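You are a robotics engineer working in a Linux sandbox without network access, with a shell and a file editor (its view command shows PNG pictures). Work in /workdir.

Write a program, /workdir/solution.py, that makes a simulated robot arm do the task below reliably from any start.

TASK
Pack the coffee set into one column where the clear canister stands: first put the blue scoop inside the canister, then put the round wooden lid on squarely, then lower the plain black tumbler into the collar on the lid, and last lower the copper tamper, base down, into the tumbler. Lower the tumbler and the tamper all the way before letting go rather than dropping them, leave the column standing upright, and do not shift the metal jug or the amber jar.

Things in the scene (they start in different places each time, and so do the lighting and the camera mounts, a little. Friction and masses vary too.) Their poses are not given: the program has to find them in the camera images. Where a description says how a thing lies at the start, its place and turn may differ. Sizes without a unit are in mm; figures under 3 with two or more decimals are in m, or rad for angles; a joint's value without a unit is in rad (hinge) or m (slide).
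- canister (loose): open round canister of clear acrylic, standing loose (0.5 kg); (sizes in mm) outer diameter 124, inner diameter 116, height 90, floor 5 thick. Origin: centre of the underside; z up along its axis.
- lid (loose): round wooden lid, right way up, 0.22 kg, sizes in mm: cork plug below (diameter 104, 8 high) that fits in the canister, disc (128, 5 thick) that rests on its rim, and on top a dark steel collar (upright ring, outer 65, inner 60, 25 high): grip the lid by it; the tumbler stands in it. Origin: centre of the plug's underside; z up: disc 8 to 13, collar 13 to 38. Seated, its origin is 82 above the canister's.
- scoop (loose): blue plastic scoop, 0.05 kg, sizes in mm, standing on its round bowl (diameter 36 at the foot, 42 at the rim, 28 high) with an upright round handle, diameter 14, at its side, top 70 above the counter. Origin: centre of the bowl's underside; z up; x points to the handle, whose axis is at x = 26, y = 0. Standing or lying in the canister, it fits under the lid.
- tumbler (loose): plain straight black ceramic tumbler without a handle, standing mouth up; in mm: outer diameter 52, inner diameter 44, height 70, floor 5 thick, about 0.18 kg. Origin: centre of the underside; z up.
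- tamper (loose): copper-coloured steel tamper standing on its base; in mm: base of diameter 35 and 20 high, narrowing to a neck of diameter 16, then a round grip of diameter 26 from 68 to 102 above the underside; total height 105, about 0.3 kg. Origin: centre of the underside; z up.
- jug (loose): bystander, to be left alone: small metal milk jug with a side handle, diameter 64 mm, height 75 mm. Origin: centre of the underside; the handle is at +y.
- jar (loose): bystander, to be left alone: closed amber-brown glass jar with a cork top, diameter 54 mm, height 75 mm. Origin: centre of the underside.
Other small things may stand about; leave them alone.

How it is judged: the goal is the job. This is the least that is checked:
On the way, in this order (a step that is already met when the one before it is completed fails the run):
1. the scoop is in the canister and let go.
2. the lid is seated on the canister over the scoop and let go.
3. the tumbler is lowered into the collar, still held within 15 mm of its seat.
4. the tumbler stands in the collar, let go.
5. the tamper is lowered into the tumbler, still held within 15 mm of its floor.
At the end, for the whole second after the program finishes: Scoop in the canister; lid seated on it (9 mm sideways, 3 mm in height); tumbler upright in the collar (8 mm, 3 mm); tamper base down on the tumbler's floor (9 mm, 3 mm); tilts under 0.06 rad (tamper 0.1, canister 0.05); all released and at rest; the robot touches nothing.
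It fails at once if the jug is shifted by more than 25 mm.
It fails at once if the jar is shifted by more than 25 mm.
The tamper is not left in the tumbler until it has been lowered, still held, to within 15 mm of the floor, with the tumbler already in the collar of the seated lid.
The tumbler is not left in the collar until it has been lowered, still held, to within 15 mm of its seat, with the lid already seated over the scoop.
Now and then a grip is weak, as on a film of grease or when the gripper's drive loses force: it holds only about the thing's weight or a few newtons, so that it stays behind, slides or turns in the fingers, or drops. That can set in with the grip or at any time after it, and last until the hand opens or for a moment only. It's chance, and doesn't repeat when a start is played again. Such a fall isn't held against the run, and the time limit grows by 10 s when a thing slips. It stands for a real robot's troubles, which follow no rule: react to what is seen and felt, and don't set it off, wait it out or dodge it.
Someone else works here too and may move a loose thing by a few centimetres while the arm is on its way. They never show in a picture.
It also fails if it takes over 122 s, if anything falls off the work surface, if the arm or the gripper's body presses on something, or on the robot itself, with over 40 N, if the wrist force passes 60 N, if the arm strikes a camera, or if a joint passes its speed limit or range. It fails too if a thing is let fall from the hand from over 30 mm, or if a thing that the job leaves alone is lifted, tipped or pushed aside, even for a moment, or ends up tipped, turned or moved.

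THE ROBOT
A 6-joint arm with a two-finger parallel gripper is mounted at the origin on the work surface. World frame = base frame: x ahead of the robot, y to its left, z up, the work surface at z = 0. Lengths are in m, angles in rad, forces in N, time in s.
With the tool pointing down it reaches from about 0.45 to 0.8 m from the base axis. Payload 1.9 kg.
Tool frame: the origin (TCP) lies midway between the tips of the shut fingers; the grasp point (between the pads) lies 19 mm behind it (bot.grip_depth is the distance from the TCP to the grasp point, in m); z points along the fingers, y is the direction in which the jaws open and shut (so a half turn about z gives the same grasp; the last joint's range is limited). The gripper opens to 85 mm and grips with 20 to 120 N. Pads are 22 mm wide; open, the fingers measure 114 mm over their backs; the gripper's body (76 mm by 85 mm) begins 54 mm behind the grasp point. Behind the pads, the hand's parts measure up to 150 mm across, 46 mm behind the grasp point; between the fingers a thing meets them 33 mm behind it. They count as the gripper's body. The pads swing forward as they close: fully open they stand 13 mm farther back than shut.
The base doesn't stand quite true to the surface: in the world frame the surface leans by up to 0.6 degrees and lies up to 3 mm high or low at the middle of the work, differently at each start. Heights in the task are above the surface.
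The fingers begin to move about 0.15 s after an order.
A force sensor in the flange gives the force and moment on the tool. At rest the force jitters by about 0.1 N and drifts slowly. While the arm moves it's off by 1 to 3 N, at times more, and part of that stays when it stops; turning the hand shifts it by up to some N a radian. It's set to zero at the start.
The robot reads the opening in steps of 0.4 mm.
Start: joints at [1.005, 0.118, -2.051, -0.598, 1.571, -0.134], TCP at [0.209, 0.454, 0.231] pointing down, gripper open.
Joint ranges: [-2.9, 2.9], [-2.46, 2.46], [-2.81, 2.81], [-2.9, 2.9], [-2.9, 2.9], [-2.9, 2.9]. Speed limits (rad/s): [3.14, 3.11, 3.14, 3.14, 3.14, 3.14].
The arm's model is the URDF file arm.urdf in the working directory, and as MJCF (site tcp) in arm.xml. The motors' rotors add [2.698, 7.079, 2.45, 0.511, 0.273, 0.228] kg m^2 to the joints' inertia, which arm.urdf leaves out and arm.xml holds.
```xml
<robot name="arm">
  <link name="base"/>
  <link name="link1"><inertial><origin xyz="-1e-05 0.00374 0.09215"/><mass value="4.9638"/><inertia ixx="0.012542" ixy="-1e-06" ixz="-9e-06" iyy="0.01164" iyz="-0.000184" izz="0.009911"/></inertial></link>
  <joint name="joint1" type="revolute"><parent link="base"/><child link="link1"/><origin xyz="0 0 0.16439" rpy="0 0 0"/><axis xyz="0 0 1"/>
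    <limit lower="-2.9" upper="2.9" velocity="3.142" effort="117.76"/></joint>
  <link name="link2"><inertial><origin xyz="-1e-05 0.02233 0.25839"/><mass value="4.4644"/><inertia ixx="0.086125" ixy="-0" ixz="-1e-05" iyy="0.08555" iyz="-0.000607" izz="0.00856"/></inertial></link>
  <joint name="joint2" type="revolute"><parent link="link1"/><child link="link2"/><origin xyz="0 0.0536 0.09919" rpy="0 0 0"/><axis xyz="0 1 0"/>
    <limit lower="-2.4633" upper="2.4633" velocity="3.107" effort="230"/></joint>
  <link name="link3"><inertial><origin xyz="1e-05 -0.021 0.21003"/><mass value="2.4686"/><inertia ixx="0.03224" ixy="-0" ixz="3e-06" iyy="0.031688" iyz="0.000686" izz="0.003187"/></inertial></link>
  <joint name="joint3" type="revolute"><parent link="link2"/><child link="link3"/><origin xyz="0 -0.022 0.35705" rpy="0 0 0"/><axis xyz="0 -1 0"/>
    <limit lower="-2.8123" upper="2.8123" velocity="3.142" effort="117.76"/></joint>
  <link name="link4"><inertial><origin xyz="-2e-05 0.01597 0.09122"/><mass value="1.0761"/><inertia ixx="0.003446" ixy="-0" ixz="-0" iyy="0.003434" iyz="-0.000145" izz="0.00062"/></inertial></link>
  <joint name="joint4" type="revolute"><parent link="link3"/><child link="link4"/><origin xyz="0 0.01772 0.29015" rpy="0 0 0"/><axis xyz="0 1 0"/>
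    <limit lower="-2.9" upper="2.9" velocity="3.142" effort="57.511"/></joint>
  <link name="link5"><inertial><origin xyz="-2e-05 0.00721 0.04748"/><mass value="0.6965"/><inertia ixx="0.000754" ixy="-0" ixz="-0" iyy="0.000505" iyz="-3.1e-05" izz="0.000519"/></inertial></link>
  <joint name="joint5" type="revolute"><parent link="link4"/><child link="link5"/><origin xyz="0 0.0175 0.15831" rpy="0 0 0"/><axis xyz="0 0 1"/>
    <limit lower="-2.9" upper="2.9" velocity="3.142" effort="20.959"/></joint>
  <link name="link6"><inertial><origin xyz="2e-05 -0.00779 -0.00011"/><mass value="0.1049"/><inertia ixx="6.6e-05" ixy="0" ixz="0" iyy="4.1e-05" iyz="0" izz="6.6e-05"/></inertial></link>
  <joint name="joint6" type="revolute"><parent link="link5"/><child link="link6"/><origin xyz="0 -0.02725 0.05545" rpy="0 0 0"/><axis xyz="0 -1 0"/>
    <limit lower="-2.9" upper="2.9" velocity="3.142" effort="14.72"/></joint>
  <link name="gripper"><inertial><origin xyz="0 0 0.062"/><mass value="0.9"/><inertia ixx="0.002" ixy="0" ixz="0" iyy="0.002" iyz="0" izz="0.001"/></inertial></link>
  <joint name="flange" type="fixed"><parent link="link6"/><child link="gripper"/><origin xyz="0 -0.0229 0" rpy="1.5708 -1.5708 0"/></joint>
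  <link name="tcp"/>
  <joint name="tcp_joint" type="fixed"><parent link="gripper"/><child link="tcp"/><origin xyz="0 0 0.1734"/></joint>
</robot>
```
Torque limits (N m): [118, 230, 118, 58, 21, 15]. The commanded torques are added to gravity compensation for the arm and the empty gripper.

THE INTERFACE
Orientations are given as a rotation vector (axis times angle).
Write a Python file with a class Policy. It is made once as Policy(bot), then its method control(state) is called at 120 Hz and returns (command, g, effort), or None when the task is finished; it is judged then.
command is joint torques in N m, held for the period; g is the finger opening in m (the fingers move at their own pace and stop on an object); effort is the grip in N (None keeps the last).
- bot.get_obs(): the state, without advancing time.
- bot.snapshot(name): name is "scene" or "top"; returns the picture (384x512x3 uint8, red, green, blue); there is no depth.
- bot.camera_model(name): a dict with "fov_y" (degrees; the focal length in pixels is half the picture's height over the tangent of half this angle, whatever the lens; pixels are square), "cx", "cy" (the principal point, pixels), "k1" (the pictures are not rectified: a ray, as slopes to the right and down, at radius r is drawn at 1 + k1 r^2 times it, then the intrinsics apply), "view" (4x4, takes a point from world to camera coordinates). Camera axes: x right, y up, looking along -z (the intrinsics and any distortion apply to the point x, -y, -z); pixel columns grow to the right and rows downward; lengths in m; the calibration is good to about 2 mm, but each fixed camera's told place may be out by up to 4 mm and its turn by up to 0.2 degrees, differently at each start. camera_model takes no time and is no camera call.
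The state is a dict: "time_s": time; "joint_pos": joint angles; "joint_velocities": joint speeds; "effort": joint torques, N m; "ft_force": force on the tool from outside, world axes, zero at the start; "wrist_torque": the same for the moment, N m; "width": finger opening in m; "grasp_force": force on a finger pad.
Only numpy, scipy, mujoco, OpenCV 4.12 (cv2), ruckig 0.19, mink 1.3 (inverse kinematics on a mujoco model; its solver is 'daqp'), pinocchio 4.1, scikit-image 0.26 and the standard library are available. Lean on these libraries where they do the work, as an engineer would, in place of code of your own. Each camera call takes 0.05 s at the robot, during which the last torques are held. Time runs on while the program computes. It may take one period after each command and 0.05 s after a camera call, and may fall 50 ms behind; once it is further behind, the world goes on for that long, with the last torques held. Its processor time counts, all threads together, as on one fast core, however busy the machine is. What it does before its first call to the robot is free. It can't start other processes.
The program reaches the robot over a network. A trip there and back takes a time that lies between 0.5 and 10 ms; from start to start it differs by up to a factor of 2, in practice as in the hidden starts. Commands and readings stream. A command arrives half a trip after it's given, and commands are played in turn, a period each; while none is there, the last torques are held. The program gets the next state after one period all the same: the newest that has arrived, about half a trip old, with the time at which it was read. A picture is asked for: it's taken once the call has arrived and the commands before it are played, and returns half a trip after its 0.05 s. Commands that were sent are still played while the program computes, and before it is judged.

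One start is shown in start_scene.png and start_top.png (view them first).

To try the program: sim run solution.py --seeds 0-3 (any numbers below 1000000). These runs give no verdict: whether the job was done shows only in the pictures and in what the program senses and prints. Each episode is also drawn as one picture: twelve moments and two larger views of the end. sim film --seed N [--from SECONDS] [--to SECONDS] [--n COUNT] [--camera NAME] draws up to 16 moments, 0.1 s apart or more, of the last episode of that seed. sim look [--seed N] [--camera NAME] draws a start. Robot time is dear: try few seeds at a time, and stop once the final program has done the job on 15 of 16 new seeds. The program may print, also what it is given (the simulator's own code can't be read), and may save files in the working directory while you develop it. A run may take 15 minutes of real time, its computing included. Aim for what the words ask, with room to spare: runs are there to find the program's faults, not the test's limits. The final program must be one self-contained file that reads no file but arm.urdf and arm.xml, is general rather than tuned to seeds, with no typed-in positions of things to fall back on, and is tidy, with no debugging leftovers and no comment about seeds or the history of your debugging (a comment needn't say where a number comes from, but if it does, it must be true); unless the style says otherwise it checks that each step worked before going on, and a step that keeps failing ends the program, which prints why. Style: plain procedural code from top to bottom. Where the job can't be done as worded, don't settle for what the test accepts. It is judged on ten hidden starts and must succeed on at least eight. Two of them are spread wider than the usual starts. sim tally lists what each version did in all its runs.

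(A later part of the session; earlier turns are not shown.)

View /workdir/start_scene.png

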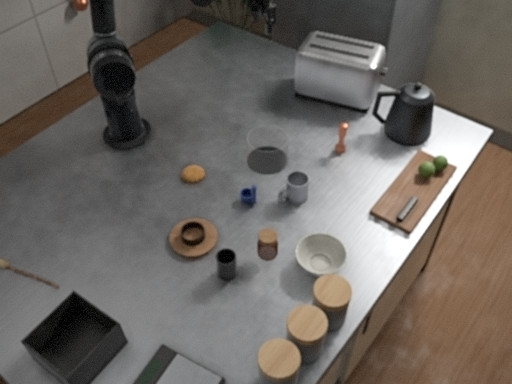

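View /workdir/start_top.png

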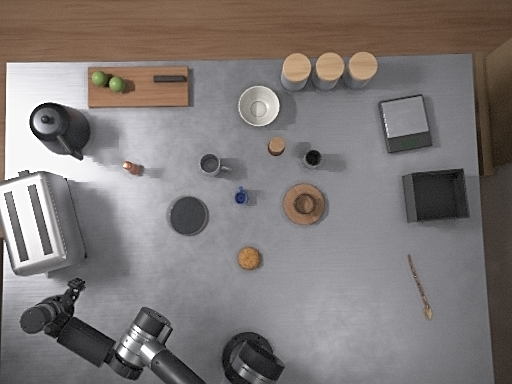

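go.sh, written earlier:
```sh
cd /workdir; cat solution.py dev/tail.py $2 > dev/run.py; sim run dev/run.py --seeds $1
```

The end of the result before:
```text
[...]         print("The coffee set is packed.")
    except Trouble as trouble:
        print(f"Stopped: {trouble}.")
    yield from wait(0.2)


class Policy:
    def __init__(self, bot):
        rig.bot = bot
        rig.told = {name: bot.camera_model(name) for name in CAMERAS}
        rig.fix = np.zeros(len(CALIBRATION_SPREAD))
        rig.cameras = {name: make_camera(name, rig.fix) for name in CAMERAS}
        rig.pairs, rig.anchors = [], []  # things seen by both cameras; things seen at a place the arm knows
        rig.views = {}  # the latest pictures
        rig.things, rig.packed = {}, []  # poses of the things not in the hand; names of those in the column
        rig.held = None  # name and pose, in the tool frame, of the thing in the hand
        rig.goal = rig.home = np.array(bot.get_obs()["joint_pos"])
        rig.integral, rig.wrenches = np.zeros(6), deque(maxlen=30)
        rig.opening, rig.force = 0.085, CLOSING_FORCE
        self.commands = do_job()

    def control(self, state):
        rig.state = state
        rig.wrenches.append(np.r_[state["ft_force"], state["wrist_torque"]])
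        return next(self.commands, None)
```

```bash
cd /workdir && sed -i '1043,1047s/\bseed\b/guess/g' solution.py && grep -c -i seed solution.py; sim run solution.py --seeds 100-103
```

```text
0
seed 100: ran (62.67 s, 2.2 s of it while the program computed)
  peaks (forces smoothed over 0.04 s; joint_speed as a share of its limit): {'wrist_N': 15.85, 'joint_speed': 0.61}
  printed:
    The grip on the scoop is weak; gripping again.
    The coffee set is packed.
seed 101: ran (65.68 s, 2.23 s of it while the program computed)
  peaks (forces smoothed over 0.04 s; joint_speed as a share of its limit): {'wrist_N': 10.82, 'joint_speed': 0.61}
  printed:
    Trying again: the lid may not be seated.
    The coffee set is packed.
seed 102: ran (60.58 s, 2.31 s of it while the program computed)
  peaks (forces smoothed over 0.04 s; joint_speed as a share of its limit): {'wrist_N': 10.59, 'joint_speed': 0.61}; upsets: ['scoop was moved 26 mm at 3.2 s']
  printed:
    The scoop has been moved.
    The coffee set is packed.
seed 103: ran (66.5 s, 2.35 s of it while the program computed)
  peaks (forces smoothed over 0.04 s; joint_speed as a share of its limit): {'wrist_N': 21.93, 'joint_speed': 0.61}; upsets: ['scoop was moved 18 mm at 3.4 s']
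  printed:
    The scoop has been moved.
    The grip on the scoop is weak; gripping again.
    The coffee set is packed.
seed 100 drawn, picture: /workdir/pics/film_61_100.png
seed 101 drawn, picture: /workdir/pics/film_61_101.png
seed 102 drawn, picture: /workdir/pics/film_61_102.png
seed 103 drawn, picture: /workdir/pics/film_61_103.png
4 run
```

View /workdir/pics/film_61_100.png

View /workdir/pics/film_61_101.png

View /workdir/pics/film_61_102.png

View /workdir/pics/film_61_103.png

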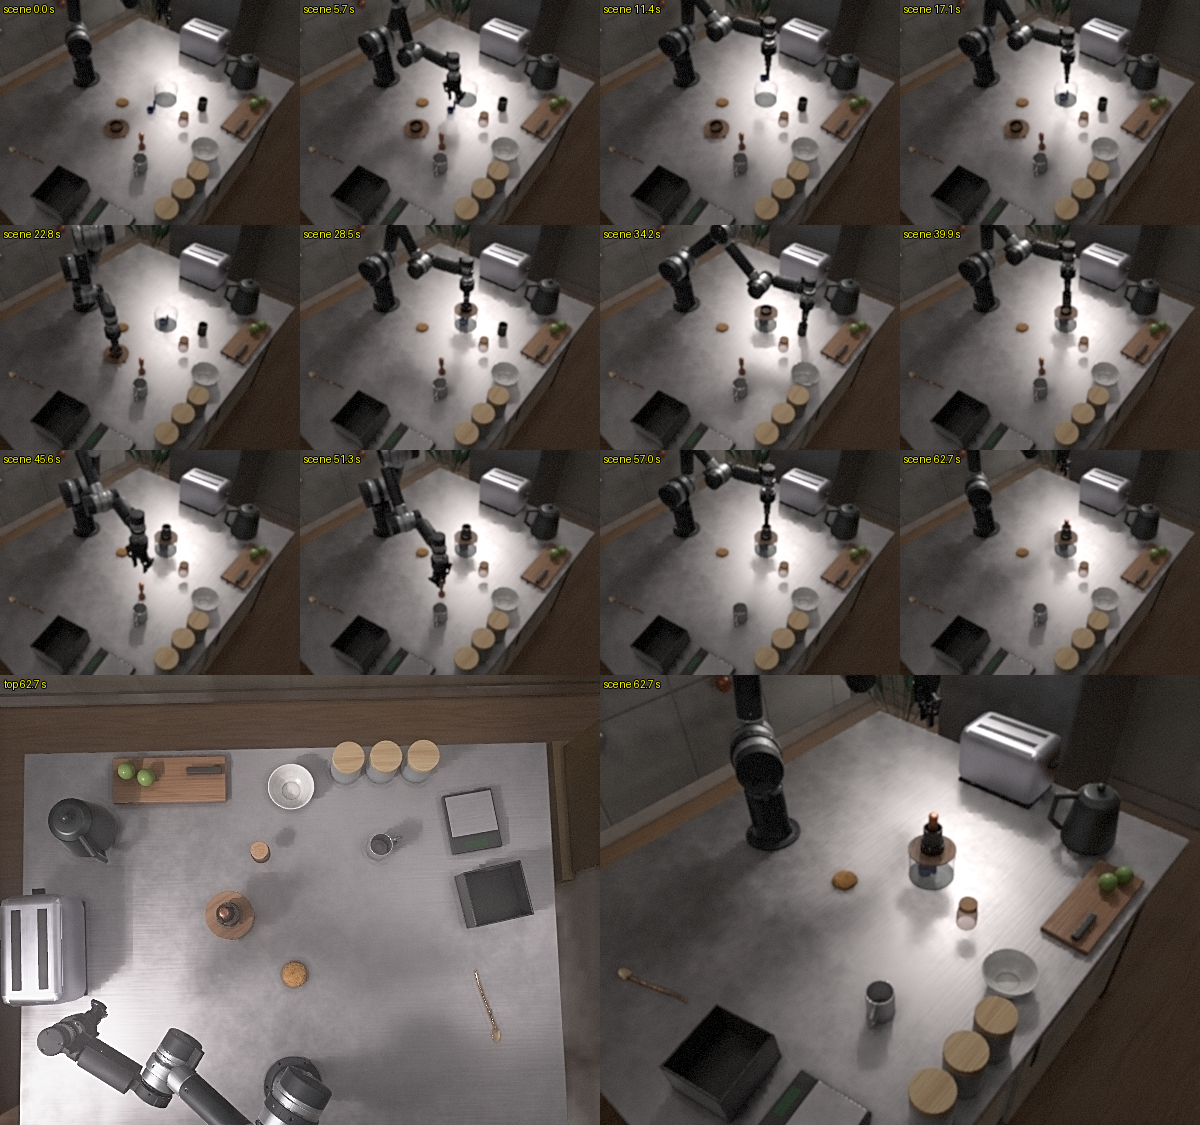

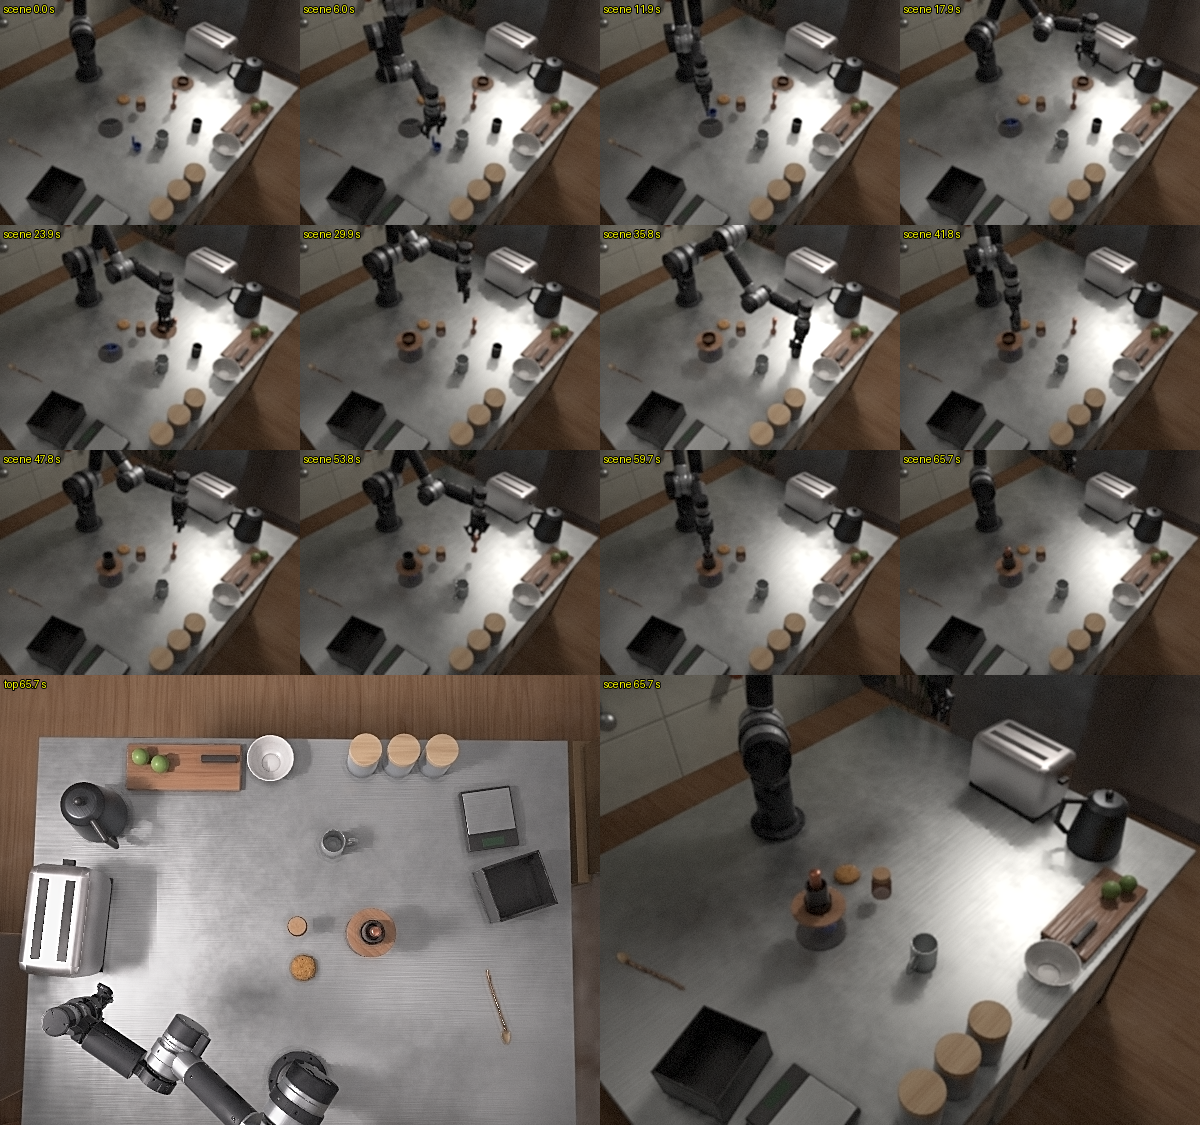

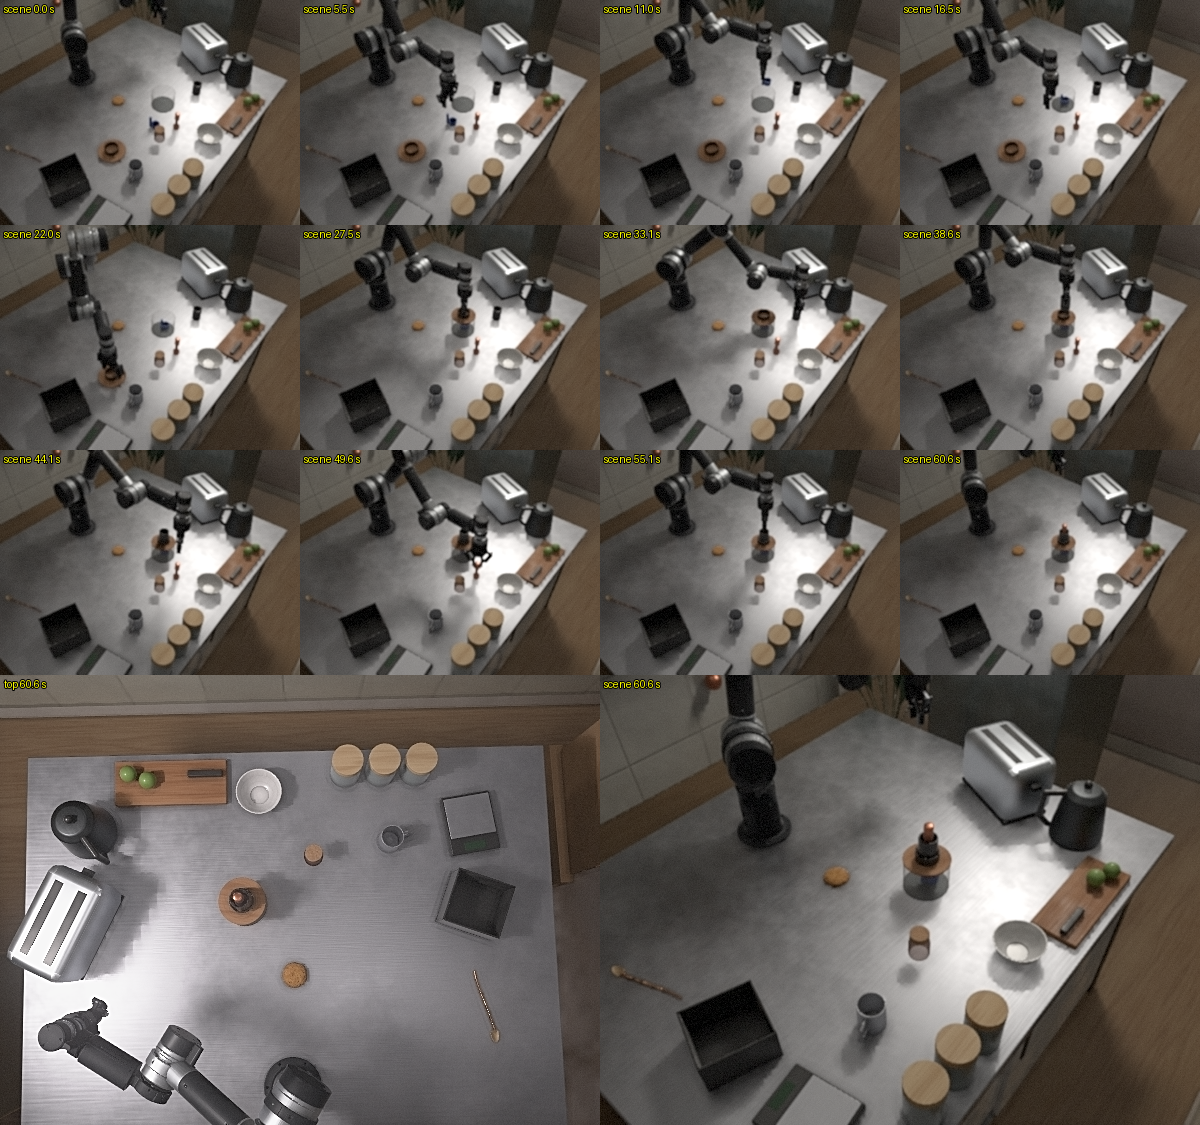

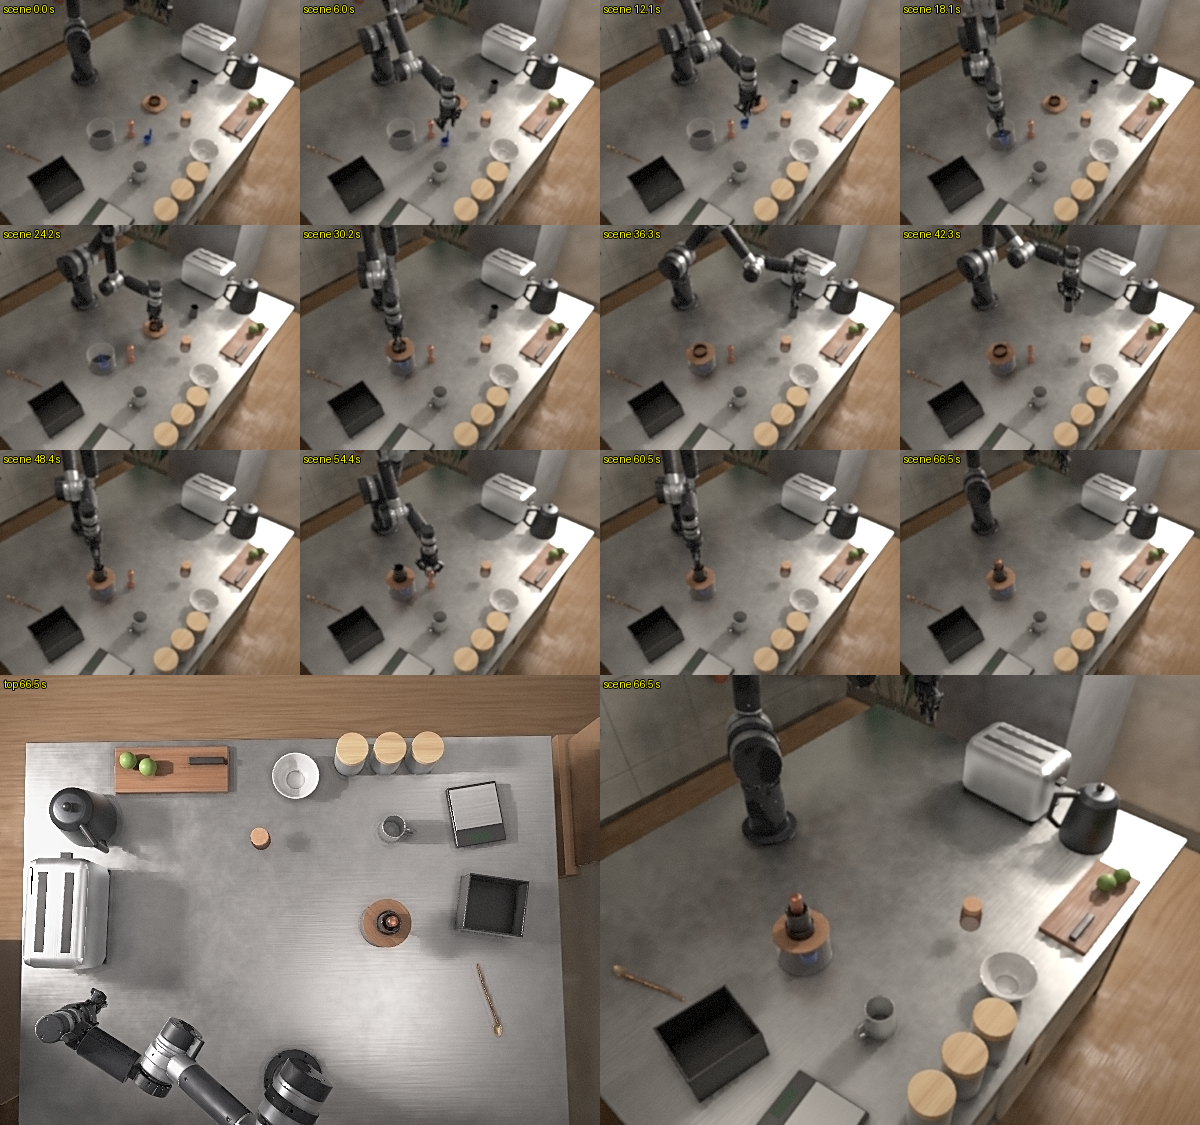

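```bash
cd /workdir && sim film --seed 101 --from 21 --to 29 --n 16 --camera scene; sim tally | tail -3; cat dev/go.sh; diff dev/noted.py solution.py | head -80
```

```text
picture: /workdir/pics/part_4_101.png
version 22, dev/run.py: 1 runs, on seeds 23; peak wrist force 18 N, highest fall 66 mm, largest shift of a thing to be left alone 0 mm
version 23, dev/run.py: 1 runs, on seeds 18; peak wrist force 3 N, highest fall 100 mm, largest shift of a thing to be left alone 0 mm
version 24, solution.py as it stands: 4 runs, on seeds 100-103; peak wrist force 22 N, highest fall 0 mm, largest shift of a thing to be left alone 0 mm
cd /workdir; cat solution.py dev/tail.py $2 > dev/run.py; sim run dev/run.py --seeds $1
3c3,4
< Things are found by fitting their known outlines to the two camera pictures.
---
> Things are found by fitting their known outlines to the two camera pictures, and seated by touch.
> A step that goes wrong raises Trouble; the thing is then put down, found again and, if need be, stood up.
27c28
< rig = SimpleNamespace()
---
> rig = SimpleNamespace()  # what is known about the robot and the scene; set up in Policy
204c205
<     """The command to leave standing while the program computes: friction holds the arm, a stale torque would move it."""
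---
>     """The command to leave standing while computing: friction holds the arm, a stale torque would move it."""
355a357
> # The calibration, rig.fix, holds each camera's shift and turn, then the surface's height and its two slopes.
364,365c366,368
<     return SimpleNamespace(R=rot(turn) @ view[:, :3], eye=shift - view[:, :3].T @ view[:, 3], k1=told["k1"],
<                            focal=192 / np.tan(np.radians(told["fov_y"]) / 2), centre=np.array([told["cx"], told["cy"]]))
---
>     return SimpleNamespace(R=rot(turn) @ view[:, :3], eye=shift - view[:, :3].T @ view[:, 3],
>                            focal=192 / np.tan(np.radians(told["fov_y"]) / 2),
>                            centre=np.array([told["cx"], told["cy"]]), k1=told["k1"])
635,636c638
<         note("cand", name, np.sort([likeness(name, *f) for f in fits])[::-1])
<         if above.score + aside.score < 0.6:
---
>         if above.score + aside.score < 0.5:
646c648
<     note("survey", rig.fix * 1e3, {n: (t.p * 1e3, t.score) for n, t in rig.things.items()})
---
>     rig.first_poses = {name: pose(at.p, at.R) for name, at in rig.things.items()}
665d666
<         note("check", name, "near", (near.p - at.p) * 1e3, near.score, near.shown, "far", (far.p - at.p) * 1e3, far.score, far.shown)
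681d681
<     note("match", name, (seen.p - at.p) * 1e3, seen.score, seen.shown)
718d717
<     note("options", *["\n      %s z %s %.2f %.2f" % (o.p * 1e3, o.R[:, 2], o.score, o.shown) for o in options])
727,730d725
< def note(*words):
<     pass
< 
< 
821d815
<     note("room", name, room * 1e3, turn)
854d847
<     note("gripped", (seen.p - at.p) * 1e3, seen.score, seen.shown)
867d859
<     note("anchored", rig.fix * 1e3)
875d866
<         note("grip", name, rig.state["width"], rig.state["grasp_force"])
939d929
<     note("held", name, slide * 1e3, far.score, far.shown, near.score)
983d972
<     note("rim", pressed - wrench(15), contact / fz * 1e3)
1001d989
<         note("contact", name, felt, (height() - job.seat) * 1e3)
1019a1008
>     """Carry the held thing to its seat, lower it in, let go, and check that it is there."""
1054,1056c1043,1045
<     seed = np.r_[heading, rig.home[1:]]
<     twist = tool_pose(seed).R.T @ tool.R
<     seed[5] += np.arctan2(twist[1, 0] - twist[0, 1], twist[0, 0] + twist[1, 1])
---
>     guess = np.r_[heading, rig.home[1:]]
>     twist = tool_pose(guess).R.T @ tool.R
>     guess[5] += np.arctan2(twist[1, 0] - twist[0, 1], twist[0, 0] + twist[1, 1])
1058c1047
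<         q = solve_joints(tool.p, tool.R, seed)
---
>         q = solve_joints(tool.p, tool.R, guess)
1111d1099
<                 note("turn", slant, side, first, second)
1116a1105
>     """Pick up the lying thing and put it down the way plan_turn says."""
1166d1154
<         rig.first_poses = {name: pose(at.p, at.R) for name, at in rig.things.items()}
1186c1174,1177
<         rig.views, rig.things, rig.pairs, rig.anchors, rig.packed = {}, {}, [], [], []
---
>         rig.pairs, rig.anchors = [], []  # things seen by both cameras; things seen at a place the arm knows
```

View /workdir/pics/part_4_101.png

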